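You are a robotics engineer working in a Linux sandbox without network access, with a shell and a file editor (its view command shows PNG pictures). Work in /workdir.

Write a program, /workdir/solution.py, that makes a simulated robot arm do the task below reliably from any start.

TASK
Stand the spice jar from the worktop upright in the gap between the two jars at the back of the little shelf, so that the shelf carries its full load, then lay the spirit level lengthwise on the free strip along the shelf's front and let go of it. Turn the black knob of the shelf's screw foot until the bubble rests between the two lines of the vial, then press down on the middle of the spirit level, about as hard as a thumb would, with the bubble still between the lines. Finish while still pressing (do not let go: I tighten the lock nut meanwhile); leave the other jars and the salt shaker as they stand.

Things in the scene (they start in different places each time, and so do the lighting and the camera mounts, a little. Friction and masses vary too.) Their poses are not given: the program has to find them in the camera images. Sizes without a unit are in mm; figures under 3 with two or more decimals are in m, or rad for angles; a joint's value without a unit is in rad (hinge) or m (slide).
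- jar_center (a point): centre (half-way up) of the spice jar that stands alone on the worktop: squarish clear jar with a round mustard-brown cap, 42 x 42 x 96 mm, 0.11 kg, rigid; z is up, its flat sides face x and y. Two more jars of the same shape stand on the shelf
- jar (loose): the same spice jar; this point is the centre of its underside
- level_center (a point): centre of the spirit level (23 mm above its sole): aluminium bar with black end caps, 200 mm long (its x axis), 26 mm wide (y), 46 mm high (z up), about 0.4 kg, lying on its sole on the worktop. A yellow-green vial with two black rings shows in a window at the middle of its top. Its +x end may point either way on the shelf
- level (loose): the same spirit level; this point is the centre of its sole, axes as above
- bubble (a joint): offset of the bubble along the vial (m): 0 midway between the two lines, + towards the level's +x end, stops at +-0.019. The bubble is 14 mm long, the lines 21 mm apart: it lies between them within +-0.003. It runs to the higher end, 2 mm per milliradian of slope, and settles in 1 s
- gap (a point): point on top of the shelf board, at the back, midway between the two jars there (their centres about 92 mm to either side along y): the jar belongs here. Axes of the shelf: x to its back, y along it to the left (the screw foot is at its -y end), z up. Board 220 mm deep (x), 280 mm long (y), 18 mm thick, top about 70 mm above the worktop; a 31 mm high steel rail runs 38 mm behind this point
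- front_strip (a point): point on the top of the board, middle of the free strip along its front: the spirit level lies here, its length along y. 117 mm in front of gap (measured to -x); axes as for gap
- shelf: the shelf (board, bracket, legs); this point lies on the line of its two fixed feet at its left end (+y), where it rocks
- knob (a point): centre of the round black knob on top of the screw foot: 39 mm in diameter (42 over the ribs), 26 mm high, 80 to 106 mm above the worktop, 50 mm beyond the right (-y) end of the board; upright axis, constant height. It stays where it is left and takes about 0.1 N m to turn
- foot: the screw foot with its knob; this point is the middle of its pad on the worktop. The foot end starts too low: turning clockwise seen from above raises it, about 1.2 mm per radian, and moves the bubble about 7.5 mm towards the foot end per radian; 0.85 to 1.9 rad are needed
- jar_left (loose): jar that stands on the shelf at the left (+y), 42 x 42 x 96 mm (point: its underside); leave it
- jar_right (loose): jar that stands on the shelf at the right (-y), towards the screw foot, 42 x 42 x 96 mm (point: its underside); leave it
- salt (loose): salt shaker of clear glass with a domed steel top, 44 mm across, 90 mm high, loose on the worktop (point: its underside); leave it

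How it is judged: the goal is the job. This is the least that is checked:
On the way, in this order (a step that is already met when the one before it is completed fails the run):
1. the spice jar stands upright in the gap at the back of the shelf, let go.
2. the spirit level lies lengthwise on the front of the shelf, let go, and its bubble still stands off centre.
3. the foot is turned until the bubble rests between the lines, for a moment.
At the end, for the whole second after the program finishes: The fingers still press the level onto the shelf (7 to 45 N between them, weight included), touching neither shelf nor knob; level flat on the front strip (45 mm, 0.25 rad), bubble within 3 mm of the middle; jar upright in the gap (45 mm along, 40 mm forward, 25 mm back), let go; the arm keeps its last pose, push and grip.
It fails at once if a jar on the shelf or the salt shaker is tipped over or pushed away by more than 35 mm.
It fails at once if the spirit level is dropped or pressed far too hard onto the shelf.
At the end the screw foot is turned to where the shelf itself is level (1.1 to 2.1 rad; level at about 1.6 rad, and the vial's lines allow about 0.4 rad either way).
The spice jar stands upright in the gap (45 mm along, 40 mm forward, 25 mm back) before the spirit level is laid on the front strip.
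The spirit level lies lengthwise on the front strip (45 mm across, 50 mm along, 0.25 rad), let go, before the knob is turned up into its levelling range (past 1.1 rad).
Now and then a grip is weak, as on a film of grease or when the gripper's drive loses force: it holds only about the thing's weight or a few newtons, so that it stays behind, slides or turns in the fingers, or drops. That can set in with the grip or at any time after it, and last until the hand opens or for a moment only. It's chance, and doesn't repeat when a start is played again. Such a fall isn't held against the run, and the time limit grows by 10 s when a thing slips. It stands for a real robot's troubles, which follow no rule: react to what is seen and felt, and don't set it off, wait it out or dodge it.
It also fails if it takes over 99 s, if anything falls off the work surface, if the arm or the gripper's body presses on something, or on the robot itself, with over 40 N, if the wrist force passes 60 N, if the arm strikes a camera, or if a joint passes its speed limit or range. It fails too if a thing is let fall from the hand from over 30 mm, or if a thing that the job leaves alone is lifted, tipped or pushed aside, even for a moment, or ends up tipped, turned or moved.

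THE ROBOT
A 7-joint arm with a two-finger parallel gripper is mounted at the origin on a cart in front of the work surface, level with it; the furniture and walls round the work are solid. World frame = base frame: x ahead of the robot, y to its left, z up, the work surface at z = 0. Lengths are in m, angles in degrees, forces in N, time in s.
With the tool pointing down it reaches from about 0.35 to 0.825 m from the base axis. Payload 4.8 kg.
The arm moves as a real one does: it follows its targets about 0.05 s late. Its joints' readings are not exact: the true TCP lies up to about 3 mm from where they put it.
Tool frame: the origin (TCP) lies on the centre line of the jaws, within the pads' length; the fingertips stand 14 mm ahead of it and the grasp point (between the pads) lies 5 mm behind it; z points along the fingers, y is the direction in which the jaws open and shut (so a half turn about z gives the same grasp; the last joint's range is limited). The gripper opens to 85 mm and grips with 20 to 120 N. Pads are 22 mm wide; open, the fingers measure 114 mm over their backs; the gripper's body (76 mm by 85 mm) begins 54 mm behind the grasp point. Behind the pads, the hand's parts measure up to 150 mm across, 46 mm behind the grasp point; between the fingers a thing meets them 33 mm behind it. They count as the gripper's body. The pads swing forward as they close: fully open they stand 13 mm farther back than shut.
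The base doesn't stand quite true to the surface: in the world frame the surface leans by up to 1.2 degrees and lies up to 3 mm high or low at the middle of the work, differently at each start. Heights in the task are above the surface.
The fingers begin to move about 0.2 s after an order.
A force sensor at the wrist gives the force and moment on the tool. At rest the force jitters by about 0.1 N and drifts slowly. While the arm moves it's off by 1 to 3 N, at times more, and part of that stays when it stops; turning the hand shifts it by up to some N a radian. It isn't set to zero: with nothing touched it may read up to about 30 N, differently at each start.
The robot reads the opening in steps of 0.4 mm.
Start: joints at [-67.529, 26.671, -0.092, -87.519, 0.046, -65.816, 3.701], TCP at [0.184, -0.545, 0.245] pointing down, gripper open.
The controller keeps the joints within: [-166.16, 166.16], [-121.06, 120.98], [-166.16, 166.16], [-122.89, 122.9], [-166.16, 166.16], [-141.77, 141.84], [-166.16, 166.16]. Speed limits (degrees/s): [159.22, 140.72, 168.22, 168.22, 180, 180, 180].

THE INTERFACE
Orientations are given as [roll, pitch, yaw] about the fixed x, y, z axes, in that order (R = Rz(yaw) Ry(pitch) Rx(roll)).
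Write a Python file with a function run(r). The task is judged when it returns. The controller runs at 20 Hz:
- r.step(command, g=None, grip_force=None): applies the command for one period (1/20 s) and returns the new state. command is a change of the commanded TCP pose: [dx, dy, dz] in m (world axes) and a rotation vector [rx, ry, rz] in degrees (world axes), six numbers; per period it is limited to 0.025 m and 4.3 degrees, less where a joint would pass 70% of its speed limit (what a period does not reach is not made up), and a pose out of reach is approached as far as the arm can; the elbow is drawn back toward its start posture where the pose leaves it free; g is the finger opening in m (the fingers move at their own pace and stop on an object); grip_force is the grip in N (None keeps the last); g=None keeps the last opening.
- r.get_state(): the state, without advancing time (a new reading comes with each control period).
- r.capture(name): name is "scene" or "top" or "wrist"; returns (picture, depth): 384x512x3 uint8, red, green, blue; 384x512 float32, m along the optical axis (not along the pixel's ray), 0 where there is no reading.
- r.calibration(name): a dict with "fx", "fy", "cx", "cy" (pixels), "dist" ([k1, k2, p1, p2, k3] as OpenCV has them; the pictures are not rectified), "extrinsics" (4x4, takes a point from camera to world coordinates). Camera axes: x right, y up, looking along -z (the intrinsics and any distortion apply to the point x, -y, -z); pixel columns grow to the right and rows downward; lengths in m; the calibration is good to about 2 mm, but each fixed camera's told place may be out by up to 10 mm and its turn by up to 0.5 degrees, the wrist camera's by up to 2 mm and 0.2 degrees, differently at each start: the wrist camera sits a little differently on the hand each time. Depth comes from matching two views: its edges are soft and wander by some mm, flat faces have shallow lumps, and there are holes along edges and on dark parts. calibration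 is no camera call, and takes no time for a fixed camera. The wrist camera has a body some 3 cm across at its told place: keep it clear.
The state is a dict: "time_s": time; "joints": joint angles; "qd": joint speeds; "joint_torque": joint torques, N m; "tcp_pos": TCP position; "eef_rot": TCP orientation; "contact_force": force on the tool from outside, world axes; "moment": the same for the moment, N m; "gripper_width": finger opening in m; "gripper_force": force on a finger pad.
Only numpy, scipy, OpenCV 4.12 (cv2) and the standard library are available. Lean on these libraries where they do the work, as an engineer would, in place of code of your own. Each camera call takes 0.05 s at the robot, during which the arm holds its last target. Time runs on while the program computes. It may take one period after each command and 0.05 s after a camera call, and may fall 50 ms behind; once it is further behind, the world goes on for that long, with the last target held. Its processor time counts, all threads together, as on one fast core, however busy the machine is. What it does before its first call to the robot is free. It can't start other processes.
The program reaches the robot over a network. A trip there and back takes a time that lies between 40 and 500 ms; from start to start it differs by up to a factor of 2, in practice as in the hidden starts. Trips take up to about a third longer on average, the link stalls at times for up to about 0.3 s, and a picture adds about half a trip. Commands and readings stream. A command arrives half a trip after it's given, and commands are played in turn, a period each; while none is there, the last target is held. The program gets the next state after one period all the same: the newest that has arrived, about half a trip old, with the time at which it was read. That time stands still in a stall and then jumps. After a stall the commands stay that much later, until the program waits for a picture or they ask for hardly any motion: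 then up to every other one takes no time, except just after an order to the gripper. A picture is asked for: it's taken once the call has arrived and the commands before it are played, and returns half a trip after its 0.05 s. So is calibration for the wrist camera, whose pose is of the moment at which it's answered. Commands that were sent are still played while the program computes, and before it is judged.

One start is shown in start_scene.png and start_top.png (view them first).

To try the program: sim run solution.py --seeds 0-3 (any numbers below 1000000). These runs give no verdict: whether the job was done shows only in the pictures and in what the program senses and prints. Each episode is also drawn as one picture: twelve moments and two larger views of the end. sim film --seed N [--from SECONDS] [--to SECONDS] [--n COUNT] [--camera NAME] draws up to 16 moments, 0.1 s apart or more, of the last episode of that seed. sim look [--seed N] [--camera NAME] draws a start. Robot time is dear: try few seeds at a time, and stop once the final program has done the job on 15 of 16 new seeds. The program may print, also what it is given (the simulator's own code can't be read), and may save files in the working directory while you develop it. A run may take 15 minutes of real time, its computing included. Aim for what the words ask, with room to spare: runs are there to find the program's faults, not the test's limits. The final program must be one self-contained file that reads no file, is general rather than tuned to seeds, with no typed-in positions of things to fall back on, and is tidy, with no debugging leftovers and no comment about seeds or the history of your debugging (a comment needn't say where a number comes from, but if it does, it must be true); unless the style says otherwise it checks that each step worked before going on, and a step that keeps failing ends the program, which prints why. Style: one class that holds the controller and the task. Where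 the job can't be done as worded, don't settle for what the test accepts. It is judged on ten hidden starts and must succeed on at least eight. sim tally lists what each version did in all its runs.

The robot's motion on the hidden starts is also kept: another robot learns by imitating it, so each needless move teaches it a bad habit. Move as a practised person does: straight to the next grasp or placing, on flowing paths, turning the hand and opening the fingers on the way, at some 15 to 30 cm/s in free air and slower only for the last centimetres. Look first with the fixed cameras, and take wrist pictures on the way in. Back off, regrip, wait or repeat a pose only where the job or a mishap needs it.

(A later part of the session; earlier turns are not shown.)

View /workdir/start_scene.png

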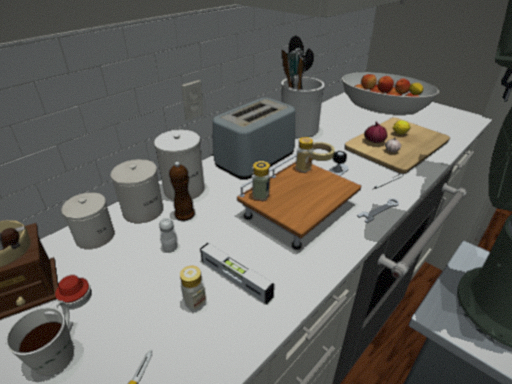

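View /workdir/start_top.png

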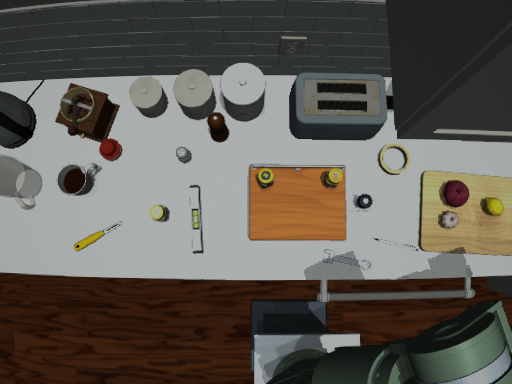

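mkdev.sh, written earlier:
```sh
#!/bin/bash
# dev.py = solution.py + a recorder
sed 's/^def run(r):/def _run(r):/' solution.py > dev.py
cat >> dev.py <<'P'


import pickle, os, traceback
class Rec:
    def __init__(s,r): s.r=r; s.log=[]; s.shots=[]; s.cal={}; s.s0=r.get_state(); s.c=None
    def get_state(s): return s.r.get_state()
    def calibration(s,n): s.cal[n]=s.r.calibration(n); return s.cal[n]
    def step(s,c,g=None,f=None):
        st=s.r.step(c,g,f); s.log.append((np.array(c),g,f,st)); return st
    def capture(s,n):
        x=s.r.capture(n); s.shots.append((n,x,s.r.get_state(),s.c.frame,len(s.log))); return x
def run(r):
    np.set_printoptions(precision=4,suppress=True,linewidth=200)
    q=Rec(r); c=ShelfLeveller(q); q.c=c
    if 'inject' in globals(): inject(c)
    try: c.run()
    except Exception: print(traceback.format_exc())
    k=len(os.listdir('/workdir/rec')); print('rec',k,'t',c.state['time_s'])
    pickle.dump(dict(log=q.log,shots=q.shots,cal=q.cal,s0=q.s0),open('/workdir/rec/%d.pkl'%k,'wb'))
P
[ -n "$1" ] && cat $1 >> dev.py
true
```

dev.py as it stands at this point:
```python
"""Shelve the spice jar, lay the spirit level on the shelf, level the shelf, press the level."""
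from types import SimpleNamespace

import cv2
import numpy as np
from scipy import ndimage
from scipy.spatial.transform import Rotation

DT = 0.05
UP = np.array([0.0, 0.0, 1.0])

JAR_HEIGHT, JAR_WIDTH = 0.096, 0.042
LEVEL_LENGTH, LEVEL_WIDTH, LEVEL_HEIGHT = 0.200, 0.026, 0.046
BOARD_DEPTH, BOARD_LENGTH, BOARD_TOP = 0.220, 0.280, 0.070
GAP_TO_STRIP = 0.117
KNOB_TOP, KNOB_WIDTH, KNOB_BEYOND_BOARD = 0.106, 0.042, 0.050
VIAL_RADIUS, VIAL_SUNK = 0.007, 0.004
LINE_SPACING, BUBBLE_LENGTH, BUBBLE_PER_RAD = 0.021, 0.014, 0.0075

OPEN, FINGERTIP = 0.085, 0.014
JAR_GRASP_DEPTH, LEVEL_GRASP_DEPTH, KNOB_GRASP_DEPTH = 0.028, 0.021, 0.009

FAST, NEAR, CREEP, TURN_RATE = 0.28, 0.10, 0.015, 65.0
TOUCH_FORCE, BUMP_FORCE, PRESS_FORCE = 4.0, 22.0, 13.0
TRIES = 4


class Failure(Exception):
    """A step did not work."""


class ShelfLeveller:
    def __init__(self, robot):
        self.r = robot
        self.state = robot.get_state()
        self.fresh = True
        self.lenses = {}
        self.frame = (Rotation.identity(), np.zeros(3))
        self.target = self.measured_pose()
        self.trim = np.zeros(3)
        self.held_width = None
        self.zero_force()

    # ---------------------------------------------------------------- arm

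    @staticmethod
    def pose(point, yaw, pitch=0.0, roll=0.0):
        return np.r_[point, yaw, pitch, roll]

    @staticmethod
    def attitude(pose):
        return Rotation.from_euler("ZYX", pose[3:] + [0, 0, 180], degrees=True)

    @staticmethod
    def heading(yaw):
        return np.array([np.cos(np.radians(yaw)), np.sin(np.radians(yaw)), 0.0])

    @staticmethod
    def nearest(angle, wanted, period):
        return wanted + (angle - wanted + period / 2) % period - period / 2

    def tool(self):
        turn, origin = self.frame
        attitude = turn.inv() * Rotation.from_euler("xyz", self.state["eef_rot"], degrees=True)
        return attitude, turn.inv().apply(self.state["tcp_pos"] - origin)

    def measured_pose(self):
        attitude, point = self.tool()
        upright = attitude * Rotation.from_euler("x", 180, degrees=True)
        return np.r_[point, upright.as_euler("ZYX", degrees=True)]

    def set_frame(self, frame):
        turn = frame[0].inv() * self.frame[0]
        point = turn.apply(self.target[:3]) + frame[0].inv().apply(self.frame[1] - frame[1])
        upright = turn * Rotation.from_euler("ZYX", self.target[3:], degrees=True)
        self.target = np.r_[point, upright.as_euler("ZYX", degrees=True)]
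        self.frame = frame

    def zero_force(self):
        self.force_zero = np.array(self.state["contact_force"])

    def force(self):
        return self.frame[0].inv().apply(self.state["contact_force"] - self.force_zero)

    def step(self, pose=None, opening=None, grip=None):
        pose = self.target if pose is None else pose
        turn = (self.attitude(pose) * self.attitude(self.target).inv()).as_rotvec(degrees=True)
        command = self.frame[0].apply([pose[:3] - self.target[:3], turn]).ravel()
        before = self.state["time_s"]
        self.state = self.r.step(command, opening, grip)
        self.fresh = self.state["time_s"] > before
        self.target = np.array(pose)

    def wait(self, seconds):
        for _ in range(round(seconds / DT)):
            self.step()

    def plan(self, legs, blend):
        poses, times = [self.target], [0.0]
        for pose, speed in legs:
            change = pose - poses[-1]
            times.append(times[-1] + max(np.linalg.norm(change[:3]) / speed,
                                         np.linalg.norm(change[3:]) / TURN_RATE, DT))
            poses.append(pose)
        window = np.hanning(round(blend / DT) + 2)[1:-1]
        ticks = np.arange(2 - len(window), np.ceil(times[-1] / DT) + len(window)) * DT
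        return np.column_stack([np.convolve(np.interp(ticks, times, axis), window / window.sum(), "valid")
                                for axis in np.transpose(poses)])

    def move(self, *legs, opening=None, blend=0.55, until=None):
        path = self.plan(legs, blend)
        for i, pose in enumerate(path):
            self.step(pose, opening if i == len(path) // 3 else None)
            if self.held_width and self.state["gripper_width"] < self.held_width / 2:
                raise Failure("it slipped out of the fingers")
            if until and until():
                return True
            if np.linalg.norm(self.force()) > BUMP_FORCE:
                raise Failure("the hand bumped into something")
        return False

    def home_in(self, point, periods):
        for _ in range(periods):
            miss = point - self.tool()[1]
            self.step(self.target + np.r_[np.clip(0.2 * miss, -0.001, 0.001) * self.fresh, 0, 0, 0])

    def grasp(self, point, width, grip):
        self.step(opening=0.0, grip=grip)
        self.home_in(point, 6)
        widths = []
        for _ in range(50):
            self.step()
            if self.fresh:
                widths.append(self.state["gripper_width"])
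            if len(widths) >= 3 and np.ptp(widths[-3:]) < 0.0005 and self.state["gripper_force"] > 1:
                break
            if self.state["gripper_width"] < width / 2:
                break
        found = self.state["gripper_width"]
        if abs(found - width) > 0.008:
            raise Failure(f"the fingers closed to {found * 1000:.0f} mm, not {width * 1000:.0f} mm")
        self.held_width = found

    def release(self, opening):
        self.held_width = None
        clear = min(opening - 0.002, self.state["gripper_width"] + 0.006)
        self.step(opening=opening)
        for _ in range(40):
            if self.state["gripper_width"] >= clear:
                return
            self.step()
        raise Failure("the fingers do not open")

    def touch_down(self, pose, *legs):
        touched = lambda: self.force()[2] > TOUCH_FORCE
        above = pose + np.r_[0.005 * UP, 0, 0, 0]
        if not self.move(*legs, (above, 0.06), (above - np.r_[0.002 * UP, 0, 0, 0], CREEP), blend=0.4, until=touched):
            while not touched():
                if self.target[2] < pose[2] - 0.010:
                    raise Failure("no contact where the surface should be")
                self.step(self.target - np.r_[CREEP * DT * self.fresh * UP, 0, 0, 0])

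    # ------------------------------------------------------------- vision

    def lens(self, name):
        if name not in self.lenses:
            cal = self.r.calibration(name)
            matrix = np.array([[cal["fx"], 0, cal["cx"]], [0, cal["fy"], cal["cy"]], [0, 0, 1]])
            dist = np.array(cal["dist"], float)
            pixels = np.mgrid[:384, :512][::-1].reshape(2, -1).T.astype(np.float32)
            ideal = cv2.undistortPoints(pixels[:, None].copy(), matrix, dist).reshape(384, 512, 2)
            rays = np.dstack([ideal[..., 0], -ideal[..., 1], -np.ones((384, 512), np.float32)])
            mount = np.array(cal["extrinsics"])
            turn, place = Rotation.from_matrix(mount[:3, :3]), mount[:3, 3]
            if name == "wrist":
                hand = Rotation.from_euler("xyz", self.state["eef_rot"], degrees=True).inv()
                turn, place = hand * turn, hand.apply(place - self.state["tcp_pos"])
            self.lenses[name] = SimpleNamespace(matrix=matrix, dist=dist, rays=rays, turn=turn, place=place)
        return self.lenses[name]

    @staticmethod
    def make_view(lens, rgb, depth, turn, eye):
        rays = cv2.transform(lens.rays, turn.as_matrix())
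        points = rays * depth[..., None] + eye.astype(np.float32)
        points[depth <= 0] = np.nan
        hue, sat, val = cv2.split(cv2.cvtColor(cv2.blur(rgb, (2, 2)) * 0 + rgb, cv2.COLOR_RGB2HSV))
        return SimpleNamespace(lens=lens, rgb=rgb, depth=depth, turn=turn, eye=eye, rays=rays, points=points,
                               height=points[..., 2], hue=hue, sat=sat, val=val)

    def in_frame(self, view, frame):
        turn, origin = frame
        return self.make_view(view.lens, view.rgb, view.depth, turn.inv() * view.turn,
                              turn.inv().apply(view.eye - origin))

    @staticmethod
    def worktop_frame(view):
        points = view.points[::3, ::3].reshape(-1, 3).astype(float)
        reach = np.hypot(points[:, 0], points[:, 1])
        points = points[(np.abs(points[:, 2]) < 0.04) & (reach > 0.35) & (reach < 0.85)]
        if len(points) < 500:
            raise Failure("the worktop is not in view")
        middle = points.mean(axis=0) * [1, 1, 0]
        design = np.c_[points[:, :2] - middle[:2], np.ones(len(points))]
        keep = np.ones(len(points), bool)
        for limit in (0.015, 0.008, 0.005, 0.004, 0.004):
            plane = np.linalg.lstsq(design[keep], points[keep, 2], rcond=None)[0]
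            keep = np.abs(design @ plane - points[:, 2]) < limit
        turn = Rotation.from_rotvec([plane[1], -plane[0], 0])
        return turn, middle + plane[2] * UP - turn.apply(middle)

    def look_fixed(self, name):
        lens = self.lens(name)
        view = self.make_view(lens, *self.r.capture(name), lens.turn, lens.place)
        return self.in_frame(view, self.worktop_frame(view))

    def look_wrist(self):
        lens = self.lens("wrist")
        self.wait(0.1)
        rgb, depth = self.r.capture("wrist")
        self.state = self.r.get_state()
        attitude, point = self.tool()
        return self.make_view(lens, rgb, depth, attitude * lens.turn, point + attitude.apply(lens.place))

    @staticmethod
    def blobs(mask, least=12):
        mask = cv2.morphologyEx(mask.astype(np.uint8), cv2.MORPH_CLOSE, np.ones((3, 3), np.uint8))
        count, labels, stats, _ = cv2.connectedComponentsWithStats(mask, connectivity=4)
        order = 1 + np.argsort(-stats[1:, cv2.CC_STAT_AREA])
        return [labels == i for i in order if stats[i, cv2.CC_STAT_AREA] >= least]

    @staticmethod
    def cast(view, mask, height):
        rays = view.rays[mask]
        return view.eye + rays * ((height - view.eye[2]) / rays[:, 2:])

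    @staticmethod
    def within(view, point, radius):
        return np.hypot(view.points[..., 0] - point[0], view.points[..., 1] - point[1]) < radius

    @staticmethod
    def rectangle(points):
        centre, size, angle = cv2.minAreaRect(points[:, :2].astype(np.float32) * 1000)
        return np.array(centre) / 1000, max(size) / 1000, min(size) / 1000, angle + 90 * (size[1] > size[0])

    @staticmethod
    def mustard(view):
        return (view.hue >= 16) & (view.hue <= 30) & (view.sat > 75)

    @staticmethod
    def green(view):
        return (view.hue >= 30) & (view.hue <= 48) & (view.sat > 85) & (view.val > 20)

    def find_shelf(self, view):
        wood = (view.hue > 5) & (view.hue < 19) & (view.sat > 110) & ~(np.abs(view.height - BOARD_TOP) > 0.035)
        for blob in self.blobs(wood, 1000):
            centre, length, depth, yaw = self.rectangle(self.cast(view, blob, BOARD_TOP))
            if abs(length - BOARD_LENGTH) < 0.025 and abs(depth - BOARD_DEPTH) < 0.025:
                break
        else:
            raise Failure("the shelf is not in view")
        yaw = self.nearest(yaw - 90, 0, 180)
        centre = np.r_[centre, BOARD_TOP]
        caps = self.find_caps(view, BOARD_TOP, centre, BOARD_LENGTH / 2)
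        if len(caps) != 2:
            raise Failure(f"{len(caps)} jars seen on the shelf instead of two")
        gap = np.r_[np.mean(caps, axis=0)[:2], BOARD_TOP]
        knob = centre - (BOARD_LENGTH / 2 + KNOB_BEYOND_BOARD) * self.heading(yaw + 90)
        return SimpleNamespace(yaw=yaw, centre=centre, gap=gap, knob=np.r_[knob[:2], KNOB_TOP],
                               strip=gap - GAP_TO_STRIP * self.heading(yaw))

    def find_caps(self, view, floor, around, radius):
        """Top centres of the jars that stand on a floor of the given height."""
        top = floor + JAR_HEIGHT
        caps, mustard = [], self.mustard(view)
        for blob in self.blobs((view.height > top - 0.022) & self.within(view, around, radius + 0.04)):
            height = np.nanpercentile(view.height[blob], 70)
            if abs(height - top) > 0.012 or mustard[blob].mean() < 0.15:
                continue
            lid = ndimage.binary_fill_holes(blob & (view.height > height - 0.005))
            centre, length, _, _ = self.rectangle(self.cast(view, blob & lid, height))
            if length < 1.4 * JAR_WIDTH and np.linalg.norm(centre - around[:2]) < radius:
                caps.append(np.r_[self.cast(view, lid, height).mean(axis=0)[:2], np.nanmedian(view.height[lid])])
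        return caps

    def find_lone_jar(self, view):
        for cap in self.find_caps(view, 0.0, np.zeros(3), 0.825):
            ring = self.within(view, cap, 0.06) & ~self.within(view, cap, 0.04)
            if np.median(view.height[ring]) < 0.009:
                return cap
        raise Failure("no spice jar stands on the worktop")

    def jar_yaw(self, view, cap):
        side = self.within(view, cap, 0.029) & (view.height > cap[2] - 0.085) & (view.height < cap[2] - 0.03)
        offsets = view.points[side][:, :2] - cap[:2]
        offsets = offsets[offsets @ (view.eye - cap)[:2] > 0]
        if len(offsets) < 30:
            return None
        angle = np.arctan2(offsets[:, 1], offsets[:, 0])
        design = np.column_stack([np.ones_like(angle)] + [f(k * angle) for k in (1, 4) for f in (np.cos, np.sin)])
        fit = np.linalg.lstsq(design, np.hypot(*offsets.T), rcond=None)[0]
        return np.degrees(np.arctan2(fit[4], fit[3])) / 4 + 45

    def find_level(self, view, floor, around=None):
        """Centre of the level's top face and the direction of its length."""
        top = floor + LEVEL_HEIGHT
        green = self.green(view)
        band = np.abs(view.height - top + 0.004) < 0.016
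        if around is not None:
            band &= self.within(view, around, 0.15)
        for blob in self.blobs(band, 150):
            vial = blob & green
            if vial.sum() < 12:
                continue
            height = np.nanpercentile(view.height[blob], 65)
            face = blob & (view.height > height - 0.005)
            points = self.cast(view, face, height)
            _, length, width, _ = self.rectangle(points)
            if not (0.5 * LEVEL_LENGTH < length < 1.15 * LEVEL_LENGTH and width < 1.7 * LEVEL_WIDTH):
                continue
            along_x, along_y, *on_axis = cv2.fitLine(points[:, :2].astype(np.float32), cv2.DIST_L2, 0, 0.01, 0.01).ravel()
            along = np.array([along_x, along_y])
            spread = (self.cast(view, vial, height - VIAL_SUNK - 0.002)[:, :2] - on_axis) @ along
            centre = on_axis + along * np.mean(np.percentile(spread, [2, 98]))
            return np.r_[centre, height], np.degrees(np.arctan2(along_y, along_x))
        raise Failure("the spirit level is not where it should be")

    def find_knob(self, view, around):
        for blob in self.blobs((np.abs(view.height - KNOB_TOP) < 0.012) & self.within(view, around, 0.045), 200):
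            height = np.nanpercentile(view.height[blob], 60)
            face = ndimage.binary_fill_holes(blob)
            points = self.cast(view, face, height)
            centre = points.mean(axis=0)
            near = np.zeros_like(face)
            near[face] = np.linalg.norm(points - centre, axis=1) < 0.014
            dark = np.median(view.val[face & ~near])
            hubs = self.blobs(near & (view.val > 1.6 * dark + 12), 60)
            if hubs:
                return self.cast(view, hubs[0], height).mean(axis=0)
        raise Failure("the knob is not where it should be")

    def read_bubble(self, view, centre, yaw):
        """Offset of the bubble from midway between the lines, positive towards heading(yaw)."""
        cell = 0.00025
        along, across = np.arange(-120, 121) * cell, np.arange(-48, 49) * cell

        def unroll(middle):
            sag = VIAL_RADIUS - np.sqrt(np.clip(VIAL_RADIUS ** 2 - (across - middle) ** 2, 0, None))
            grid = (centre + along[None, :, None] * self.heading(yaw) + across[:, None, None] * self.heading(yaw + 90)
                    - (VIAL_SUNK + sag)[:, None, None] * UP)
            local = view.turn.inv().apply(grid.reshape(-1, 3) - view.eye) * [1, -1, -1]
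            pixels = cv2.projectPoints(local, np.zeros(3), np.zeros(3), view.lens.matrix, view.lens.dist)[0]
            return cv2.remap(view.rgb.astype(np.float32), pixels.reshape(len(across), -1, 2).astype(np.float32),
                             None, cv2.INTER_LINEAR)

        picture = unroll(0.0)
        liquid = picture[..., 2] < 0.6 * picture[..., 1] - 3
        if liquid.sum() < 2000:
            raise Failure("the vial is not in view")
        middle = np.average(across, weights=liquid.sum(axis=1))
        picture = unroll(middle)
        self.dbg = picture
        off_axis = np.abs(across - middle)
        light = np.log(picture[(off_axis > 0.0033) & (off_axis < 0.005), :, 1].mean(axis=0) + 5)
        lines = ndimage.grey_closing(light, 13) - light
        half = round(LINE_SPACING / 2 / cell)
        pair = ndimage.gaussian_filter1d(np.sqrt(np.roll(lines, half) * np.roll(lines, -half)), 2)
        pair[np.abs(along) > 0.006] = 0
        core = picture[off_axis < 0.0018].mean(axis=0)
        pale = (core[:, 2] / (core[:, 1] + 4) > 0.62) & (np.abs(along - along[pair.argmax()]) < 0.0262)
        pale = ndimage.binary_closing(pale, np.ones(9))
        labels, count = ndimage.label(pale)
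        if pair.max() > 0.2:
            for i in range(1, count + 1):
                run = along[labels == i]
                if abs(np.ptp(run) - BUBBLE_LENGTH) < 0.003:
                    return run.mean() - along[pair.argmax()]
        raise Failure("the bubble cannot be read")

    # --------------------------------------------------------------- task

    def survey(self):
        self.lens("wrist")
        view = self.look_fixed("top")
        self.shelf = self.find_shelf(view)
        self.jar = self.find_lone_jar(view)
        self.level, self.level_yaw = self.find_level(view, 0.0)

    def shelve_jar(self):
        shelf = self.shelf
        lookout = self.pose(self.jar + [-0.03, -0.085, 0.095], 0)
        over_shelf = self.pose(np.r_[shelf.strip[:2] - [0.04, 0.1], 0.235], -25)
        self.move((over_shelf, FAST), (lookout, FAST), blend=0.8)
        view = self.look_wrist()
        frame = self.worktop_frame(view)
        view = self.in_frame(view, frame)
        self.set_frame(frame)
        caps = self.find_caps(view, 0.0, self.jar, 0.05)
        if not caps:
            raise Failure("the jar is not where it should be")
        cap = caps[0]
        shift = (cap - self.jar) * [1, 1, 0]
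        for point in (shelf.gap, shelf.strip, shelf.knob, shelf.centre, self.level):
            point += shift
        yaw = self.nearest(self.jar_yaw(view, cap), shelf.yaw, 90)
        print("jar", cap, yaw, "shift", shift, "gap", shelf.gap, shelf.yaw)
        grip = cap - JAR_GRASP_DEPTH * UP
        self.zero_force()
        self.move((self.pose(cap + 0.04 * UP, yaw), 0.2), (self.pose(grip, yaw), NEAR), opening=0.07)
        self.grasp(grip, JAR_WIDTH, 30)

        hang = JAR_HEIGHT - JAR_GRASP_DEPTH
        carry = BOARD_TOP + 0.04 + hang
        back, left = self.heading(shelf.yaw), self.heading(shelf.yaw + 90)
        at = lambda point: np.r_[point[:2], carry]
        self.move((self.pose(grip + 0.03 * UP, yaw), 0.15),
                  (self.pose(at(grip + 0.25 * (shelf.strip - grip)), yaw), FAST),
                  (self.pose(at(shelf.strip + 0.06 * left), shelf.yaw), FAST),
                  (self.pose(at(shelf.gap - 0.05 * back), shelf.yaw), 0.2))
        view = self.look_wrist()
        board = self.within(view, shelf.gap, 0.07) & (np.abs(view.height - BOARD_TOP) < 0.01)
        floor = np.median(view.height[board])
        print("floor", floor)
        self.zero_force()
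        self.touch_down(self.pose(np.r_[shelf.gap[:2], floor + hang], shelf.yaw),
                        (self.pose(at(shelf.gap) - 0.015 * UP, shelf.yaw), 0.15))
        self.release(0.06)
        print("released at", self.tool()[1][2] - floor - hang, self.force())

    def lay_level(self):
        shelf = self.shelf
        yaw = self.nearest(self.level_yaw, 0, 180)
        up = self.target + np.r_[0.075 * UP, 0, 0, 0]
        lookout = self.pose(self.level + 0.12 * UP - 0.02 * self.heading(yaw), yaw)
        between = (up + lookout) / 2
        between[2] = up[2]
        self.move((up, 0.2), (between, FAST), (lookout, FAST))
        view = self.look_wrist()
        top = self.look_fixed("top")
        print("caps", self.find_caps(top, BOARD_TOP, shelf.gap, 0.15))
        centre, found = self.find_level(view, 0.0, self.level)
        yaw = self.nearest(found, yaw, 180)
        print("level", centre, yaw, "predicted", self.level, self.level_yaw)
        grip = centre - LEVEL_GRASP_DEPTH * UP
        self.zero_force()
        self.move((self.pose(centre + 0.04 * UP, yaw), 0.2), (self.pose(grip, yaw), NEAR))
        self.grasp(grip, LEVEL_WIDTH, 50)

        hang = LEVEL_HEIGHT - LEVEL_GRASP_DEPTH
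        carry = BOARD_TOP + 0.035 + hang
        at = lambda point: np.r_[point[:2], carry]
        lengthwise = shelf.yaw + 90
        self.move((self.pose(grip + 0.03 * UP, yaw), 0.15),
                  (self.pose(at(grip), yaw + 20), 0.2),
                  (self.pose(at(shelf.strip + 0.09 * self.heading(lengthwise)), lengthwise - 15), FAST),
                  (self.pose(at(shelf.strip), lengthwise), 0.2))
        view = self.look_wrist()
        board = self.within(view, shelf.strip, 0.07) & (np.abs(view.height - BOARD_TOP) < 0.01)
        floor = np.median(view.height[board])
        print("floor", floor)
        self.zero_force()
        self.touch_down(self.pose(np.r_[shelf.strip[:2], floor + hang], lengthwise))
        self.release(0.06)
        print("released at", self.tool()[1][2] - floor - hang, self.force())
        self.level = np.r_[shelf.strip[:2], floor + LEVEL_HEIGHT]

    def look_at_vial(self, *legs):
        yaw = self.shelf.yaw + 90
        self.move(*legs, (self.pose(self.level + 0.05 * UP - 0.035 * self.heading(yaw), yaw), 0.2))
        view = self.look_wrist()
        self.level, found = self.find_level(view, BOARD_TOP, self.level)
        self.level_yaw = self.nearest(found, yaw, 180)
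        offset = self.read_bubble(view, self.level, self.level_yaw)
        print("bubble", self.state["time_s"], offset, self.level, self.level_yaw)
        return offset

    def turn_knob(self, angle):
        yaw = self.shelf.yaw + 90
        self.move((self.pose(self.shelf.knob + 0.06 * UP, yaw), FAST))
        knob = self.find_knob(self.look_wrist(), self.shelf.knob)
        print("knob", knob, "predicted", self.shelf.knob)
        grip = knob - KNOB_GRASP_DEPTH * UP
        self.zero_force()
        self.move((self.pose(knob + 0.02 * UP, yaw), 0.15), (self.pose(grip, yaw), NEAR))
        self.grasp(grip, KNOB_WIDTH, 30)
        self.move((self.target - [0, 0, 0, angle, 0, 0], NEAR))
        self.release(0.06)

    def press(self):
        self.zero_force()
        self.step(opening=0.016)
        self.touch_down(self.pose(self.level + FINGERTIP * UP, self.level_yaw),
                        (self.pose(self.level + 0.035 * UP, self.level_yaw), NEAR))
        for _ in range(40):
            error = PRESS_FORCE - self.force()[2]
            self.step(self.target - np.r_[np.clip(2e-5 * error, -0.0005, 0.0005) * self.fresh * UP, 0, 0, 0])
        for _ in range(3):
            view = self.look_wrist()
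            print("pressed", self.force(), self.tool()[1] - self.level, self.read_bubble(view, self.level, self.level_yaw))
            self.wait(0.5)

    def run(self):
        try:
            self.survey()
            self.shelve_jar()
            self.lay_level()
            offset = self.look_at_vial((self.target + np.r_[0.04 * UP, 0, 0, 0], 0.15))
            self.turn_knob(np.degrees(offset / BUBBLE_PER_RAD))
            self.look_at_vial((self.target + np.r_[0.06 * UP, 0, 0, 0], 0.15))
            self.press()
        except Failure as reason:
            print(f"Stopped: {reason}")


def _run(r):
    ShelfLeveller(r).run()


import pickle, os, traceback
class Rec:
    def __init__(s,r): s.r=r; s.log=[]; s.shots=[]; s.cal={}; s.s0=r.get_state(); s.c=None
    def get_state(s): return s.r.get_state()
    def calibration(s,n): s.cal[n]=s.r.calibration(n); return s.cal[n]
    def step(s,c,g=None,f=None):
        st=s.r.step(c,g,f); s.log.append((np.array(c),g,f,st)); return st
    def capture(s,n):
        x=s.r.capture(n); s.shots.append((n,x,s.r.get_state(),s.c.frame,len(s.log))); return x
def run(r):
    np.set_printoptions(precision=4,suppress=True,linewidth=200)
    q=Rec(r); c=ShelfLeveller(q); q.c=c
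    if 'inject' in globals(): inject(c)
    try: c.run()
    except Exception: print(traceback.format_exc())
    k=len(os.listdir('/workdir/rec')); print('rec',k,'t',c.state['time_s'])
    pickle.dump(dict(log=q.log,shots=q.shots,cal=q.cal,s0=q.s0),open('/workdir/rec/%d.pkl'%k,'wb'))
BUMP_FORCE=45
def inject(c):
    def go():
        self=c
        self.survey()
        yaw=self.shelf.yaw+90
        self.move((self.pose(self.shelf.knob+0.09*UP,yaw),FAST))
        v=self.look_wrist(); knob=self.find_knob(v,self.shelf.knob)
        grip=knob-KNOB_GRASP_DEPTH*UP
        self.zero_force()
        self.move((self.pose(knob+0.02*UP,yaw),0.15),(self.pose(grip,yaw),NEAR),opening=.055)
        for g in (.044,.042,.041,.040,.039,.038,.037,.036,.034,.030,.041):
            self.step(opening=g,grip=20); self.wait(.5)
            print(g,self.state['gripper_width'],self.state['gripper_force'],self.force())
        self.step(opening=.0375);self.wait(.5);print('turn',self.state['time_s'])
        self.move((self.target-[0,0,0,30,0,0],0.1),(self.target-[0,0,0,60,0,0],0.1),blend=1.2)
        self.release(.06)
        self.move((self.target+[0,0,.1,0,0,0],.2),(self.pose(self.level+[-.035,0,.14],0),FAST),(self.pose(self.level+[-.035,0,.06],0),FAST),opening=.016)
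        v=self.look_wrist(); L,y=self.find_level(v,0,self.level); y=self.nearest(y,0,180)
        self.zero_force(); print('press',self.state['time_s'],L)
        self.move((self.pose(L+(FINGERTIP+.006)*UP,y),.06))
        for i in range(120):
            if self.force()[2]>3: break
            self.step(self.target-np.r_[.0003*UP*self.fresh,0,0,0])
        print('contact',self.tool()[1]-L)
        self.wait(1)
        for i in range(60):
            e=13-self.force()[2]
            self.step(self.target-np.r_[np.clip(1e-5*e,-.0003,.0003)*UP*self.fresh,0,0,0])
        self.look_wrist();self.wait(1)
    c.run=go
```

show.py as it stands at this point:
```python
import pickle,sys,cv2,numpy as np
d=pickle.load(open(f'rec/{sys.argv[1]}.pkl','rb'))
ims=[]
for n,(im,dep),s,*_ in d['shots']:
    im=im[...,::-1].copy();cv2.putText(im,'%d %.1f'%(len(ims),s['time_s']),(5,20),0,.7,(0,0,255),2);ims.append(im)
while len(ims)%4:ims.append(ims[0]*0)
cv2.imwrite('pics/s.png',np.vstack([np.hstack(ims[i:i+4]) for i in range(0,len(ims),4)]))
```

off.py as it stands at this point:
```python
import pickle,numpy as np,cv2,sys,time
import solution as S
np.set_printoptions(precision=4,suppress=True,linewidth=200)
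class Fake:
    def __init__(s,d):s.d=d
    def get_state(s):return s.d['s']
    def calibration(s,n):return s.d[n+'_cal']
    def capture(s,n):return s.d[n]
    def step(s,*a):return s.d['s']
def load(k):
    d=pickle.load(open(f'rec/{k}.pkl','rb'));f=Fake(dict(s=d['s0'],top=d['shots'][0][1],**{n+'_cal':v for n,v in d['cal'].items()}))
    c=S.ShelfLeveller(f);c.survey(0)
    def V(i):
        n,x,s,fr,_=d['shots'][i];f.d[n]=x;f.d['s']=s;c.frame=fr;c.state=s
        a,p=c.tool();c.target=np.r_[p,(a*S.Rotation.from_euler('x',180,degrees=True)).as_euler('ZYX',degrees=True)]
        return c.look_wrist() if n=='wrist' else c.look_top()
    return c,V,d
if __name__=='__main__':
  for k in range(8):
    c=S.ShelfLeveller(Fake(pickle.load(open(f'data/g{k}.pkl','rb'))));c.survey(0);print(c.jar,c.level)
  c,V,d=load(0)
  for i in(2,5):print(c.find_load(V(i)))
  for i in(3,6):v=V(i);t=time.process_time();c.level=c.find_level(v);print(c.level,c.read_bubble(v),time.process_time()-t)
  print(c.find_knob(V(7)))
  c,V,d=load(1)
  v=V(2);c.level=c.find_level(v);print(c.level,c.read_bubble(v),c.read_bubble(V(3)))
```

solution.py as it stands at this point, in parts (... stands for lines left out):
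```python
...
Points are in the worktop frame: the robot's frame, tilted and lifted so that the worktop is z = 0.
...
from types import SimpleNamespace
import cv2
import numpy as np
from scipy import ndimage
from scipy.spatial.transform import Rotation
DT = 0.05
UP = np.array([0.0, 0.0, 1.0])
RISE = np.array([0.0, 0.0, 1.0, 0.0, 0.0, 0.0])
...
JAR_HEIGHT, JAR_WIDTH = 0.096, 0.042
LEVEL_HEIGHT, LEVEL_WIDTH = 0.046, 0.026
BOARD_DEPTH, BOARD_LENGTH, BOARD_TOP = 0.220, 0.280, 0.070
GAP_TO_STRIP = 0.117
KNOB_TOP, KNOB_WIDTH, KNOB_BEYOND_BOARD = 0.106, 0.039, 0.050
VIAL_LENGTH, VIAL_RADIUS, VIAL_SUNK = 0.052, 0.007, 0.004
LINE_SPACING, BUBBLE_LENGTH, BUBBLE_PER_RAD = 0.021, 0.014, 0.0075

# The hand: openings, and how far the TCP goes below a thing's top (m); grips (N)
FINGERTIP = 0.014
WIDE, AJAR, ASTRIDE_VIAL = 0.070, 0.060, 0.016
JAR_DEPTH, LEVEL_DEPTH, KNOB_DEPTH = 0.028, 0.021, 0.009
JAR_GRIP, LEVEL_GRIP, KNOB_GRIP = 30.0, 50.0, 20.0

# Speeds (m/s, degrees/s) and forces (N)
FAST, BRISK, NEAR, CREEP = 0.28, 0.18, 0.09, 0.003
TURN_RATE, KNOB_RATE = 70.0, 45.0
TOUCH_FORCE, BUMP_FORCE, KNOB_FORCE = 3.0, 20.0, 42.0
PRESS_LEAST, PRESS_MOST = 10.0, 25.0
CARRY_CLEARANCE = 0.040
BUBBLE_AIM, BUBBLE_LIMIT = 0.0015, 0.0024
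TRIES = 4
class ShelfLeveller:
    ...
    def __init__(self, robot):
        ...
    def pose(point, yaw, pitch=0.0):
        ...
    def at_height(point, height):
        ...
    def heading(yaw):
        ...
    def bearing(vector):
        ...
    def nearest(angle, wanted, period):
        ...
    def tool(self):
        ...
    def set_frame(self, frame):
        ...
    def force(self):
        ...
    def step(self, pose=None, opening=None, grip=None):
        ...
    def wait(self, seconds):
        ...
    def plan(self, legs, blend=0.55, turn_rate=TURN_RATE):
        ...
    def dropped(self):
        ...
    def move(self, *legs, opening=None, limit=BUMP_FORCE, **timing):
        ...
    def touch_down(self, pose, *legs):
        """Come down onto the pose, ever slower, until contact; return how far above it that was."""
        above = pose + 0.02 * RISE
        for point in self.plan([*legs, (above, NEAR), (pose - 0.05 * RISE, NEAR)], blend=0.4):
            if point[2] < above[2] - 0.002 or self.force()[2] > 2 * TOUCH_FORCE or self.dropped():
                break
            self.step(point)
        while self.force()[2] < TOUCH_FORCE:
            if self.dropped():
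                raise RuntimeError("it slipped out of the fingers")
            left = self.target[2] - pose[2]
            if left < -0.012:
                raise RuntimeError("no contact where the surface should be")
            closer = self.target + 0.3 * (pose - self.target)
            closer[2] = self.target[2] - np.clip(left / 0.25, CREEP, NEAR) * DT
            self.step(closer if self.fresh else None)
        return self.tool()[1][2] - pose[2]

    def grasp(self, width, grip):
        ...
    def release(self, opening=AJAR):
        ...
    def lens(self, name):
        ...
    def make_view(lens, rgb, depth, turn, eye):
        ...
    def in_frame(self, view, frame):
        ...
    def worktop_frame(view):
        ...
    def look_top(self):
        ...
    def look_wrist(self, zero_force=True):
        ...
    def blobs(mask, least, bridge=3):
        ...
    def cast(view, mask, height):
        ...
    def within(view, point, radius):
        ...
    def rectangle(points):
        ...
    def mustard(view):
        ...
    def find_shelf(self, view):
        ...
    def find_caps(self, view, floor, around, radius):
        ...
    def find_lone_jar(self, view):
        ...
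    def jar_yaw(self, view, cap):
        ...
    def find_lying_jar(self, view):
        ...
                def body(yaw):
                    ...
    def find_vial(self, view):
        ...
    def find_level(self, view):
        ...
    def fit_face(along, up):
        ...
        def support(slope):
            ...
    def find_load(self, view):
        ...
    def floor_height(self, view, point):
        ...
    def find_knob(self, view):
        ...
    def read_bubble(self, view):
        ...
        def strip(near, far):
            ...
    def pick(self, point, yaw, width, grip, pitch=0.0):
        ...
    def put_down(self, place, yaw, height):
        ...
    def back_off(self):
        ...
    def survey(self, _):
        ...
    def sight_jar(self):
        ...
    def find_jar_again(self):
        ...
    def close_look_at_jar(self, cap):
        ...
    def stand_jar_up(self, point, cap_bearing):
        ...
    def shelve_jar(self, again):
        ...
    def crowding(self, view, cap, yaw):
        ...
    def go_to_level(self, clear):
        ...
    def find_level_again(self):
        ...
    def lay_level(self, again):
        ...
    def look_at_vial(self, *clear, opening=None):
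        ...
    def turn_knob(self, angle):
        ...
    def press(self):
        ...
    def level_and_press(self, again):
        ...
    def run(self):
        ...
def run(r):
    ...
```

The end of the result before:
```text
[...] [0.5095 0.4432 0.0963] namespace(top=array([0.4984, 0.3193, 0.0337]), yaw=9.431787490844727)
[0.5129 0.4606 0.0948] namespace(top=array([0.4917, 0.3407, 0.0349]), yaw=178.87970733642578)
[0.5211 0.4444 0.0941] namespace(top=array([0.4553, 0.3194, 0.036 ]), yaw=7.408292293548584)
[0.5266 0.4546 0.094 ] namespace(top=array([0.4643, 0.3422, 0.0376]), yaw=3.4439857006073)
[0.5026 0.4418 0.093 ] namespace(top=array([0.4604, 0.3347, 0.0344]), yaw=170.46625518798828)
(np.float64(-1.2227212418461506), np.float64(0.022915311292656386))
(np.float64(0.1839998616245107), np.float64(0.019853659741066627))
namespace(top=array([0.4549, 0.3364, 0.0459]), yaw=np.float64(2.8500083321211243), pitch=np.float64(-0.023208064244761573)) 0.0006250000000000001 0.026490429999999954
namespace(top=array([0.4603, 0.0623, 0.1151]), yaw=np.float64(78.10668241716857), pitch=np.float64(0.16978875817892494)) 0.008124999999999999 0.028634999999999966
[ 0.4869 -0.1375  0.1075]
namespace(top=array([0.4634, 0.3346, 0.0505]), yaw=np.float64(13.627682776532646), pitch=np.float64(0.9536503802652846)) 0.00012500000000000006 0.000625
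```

```bash
cd /workdir; ./mkdev.sh; sim run dev.py --seeds 0-3 | sed 's/np.float64//g'
```

```text
seed 0: stopped at 20.57 s: the force at the wrist passed 60 N (20.57 s)
  peaks (forces smoothed over 0.04 s; joint_speed as a share of its limit): {'wrist_N': 60.35, 'joint_speed': 0.53}
  printed:
    load -1.0985306138974993 0.026511134229207284 0.07019533216953278
    early 0.0009607110823695864
    level namespace(top=array([0.4545, 0.3375, 0.0454]), yaw=(3.2117706277485403), pitch=(-0.006840545207994111))
    load -0.002220623523523343 0.01971120113083411 0.06848778575658798
    early 0.001168136163223421
seed 1: stopped at 20.67 s: the force at the wrist passed 60 N (20.67 s)
  peaks (forces smoothed over 0.04 s; joint_speed as a share of its limit): {'wrist_N': 61.33, 'joint_speed': 0.48}
  printed:
    load -0.8107144059173911 0.027543265553090453 0.06943970918655396
    early 0.0007664609365737873
    level namespace(top=array([0.4626, 0.3342, 0.0456]), yaw=(10.926017464181527), pitch=(-0.057699349221146584))
    load -0.014715824226857138 0.019751849311891195 0.0671810656785965
    early 0.0016311621960442835
seed 2: stopped at 21.12 s: the force at the wrist passed 60 N (21.12 s)
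  peaks (forces smoothed over 0.04 s; joint_speed as a share of its limit): {'wrist_N': 62.9, 'joint_speed': 0.51}
  printed:
    load -1.0422401644902526 0.02809528636201062 0.06938593089580536
    early 0.0014805037813229727
    level namespace(top=array([0.4734, 0.343 , 0.046 ]), yaw=(-3.863410840875751), pitch=(-0.10318450008672292))
    load -0.20240978933860207 0.020841220392139204 0.06754881143569946
    early 0.0022078985121411487
seed 3: stopped at 20.06 s: the force at the wrist passed 60 N (20.06 s)
  peaks (forces smoothed over 0.04 s; joint_speed as a share of its limit): {'wrist_N': 61.96, 'joint_speed': 0.51}
  printed:
    load -0.9973196230264925 0.02705842290419133 0.06920148432254791
    early 0.0006299952157207134
    level namespace(top=array([0.4981, 0.3284, 0.0454]), yaw=(9.392601020890785), pitch=(0.0020797450985430605))
    load -0.04459267455702788 0.01927312964382171 0.06714692711830139
seed 0 drawn, picture: /workdir/pics/film_15_0.png
seed 1 drawn, picture: /workdir/pics/film_15_1.png
seed 2 drawn, picture: /workdir/pics/film_15_2.png
seed 3 drawn, picture: /workdir/pics/film_15_3.png
4 run
```

```bash
cd /workdir; python3 - <<'E'
s=open('solution.py').read()
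s=s.replace("np.clip(left / 0.25, CREEP, NEAR)","np.clip((left - 0.003) / 0.25, CREEP, NEAR)")
s=s.replace("JAR_GRIP, LEVEL_GRIP, KNOB_GRIP = 30.0, 50.0, 20.0","JAR_GRIP, LEVEL_GRIP, KNOB_GRIP = 22.0, 30.0, 20.0")
open('solution.py','w').write(s)
s=open('mkdev.sh').read()
a=s.index('import pickle, os');b=s.index('\nP\n')
s=s[:a]+'''import pickle, os, traceback
class Rec:
    def __init__(s,r):
        s.r=r; s.n=0; s.c=None; k=0
        while True:
            try: s.f=open('/workdir/rec/%d.pkl'%k,'xb'); break
            except FileExistsError: k+=1
        print('rec',k); s.put('s0',r.get_state())
    def put(s,*a): pickle.dump(a,s.f); s.f.flush()
    def get_state(s): return s.r.get_state()
    def calibration(s,n): c=s.r.calibration(n); s.put('cal',(n,c)); return c
    def step(s,c,g=None,f=None):
        st=s.r.step(c,g,f); s.n+=1; s.put('log',(np.array(c),g,f,st)); return st
    def capture(s,n):
        x=s.r.capture(n); s.put('shots',(n,x,s.r.get_state(),s.c.frame,s.n)); return x
def run(r):
    np.set_printoptions(precision=4,suppress=True,linewidth=200,legacy='1.25')
    q=Rec(r); c=ShelfLeveller(q); q.c=c
    if 'inject' in globals(): inject(c)
    try: c.run()
    except Exception: print(traceback.format_exc())'''+s[b:]
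open('mkdev.sh','w').write(s)
open('rd.py','w').write('''import pickle
def rd(k):
    f=open(f'rec/{k}.pkl','rb');d=dict(log=[],shots=[],cal={})
    while True:
        try:x=pickle.load(f)
        except Exception:return d
        if isinstance(x,dict):return x
        n,v=x
        if n=='s0':d[n]=v
        elif n=='cal':d[n][v[0]]=v[1]
        else:d[n].append(v)
''')
for f in('show.py','tr.py','off.py'):
    s=open(f).read().replace("pickle.load(open(f'rec/{sys.argv[1]}.pkl','rb'))","rd(sys.argv[1])").replace("pickle.load(open(f'rec/{k}.pkl','rb'))","rd(k)")
    open(f,'w').write('from rd import rd\n'+s)
E
ls rec; ./mkdev.sh; sim run dev.py --seeds 2-2
```

```text
0.pkl
1.pkl
seed 2: ran (39.62 s)
  peaks (forces smoothed over 0.04 s; joint_speed as a share of its limit): {'wrist_N': 44.0, 'joint_speed': 0.51}
  printed:
    rec 2
    load -1.080459749544626 0.028134771950981696 0.06938651204109192
    early 0.001480059572639053
    level namespace(top=array([0.4732, 0.3431, 0.046 ]), yaw=-3.925167307436686, pitch=-0.12438012528755664)
    load -0.012990963249633862 0.021646917218109865 0.06721407175064087
    early 0.002378566886179226
    bubble 24.5667 0.009874999999999998 namespace(top=array([0.4468, 0.0645, 0.1136]), yaw=79.6615389812214, pitch=-0.06501058658734998)
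    knob [ 0.0092 -0.0062  0.    ]
    30.9 s, levelling the shelf: the hand met too much resistance
    bubble 34.1583 0.00024999999999999984 namespace(top=array([0.4464, 0.0644, 0.1161]), yaw=78.10439232145958, pitch=0.23921726596528708)
    pressed [-9.5972  1.1162 28.9856] 0.00012499999999999998
    Done: pressing with 29 N, bubble +0.1 mm off centre.
seed 2 drawn, picture: /workdir/pics/film_16_2.png
1 run
```

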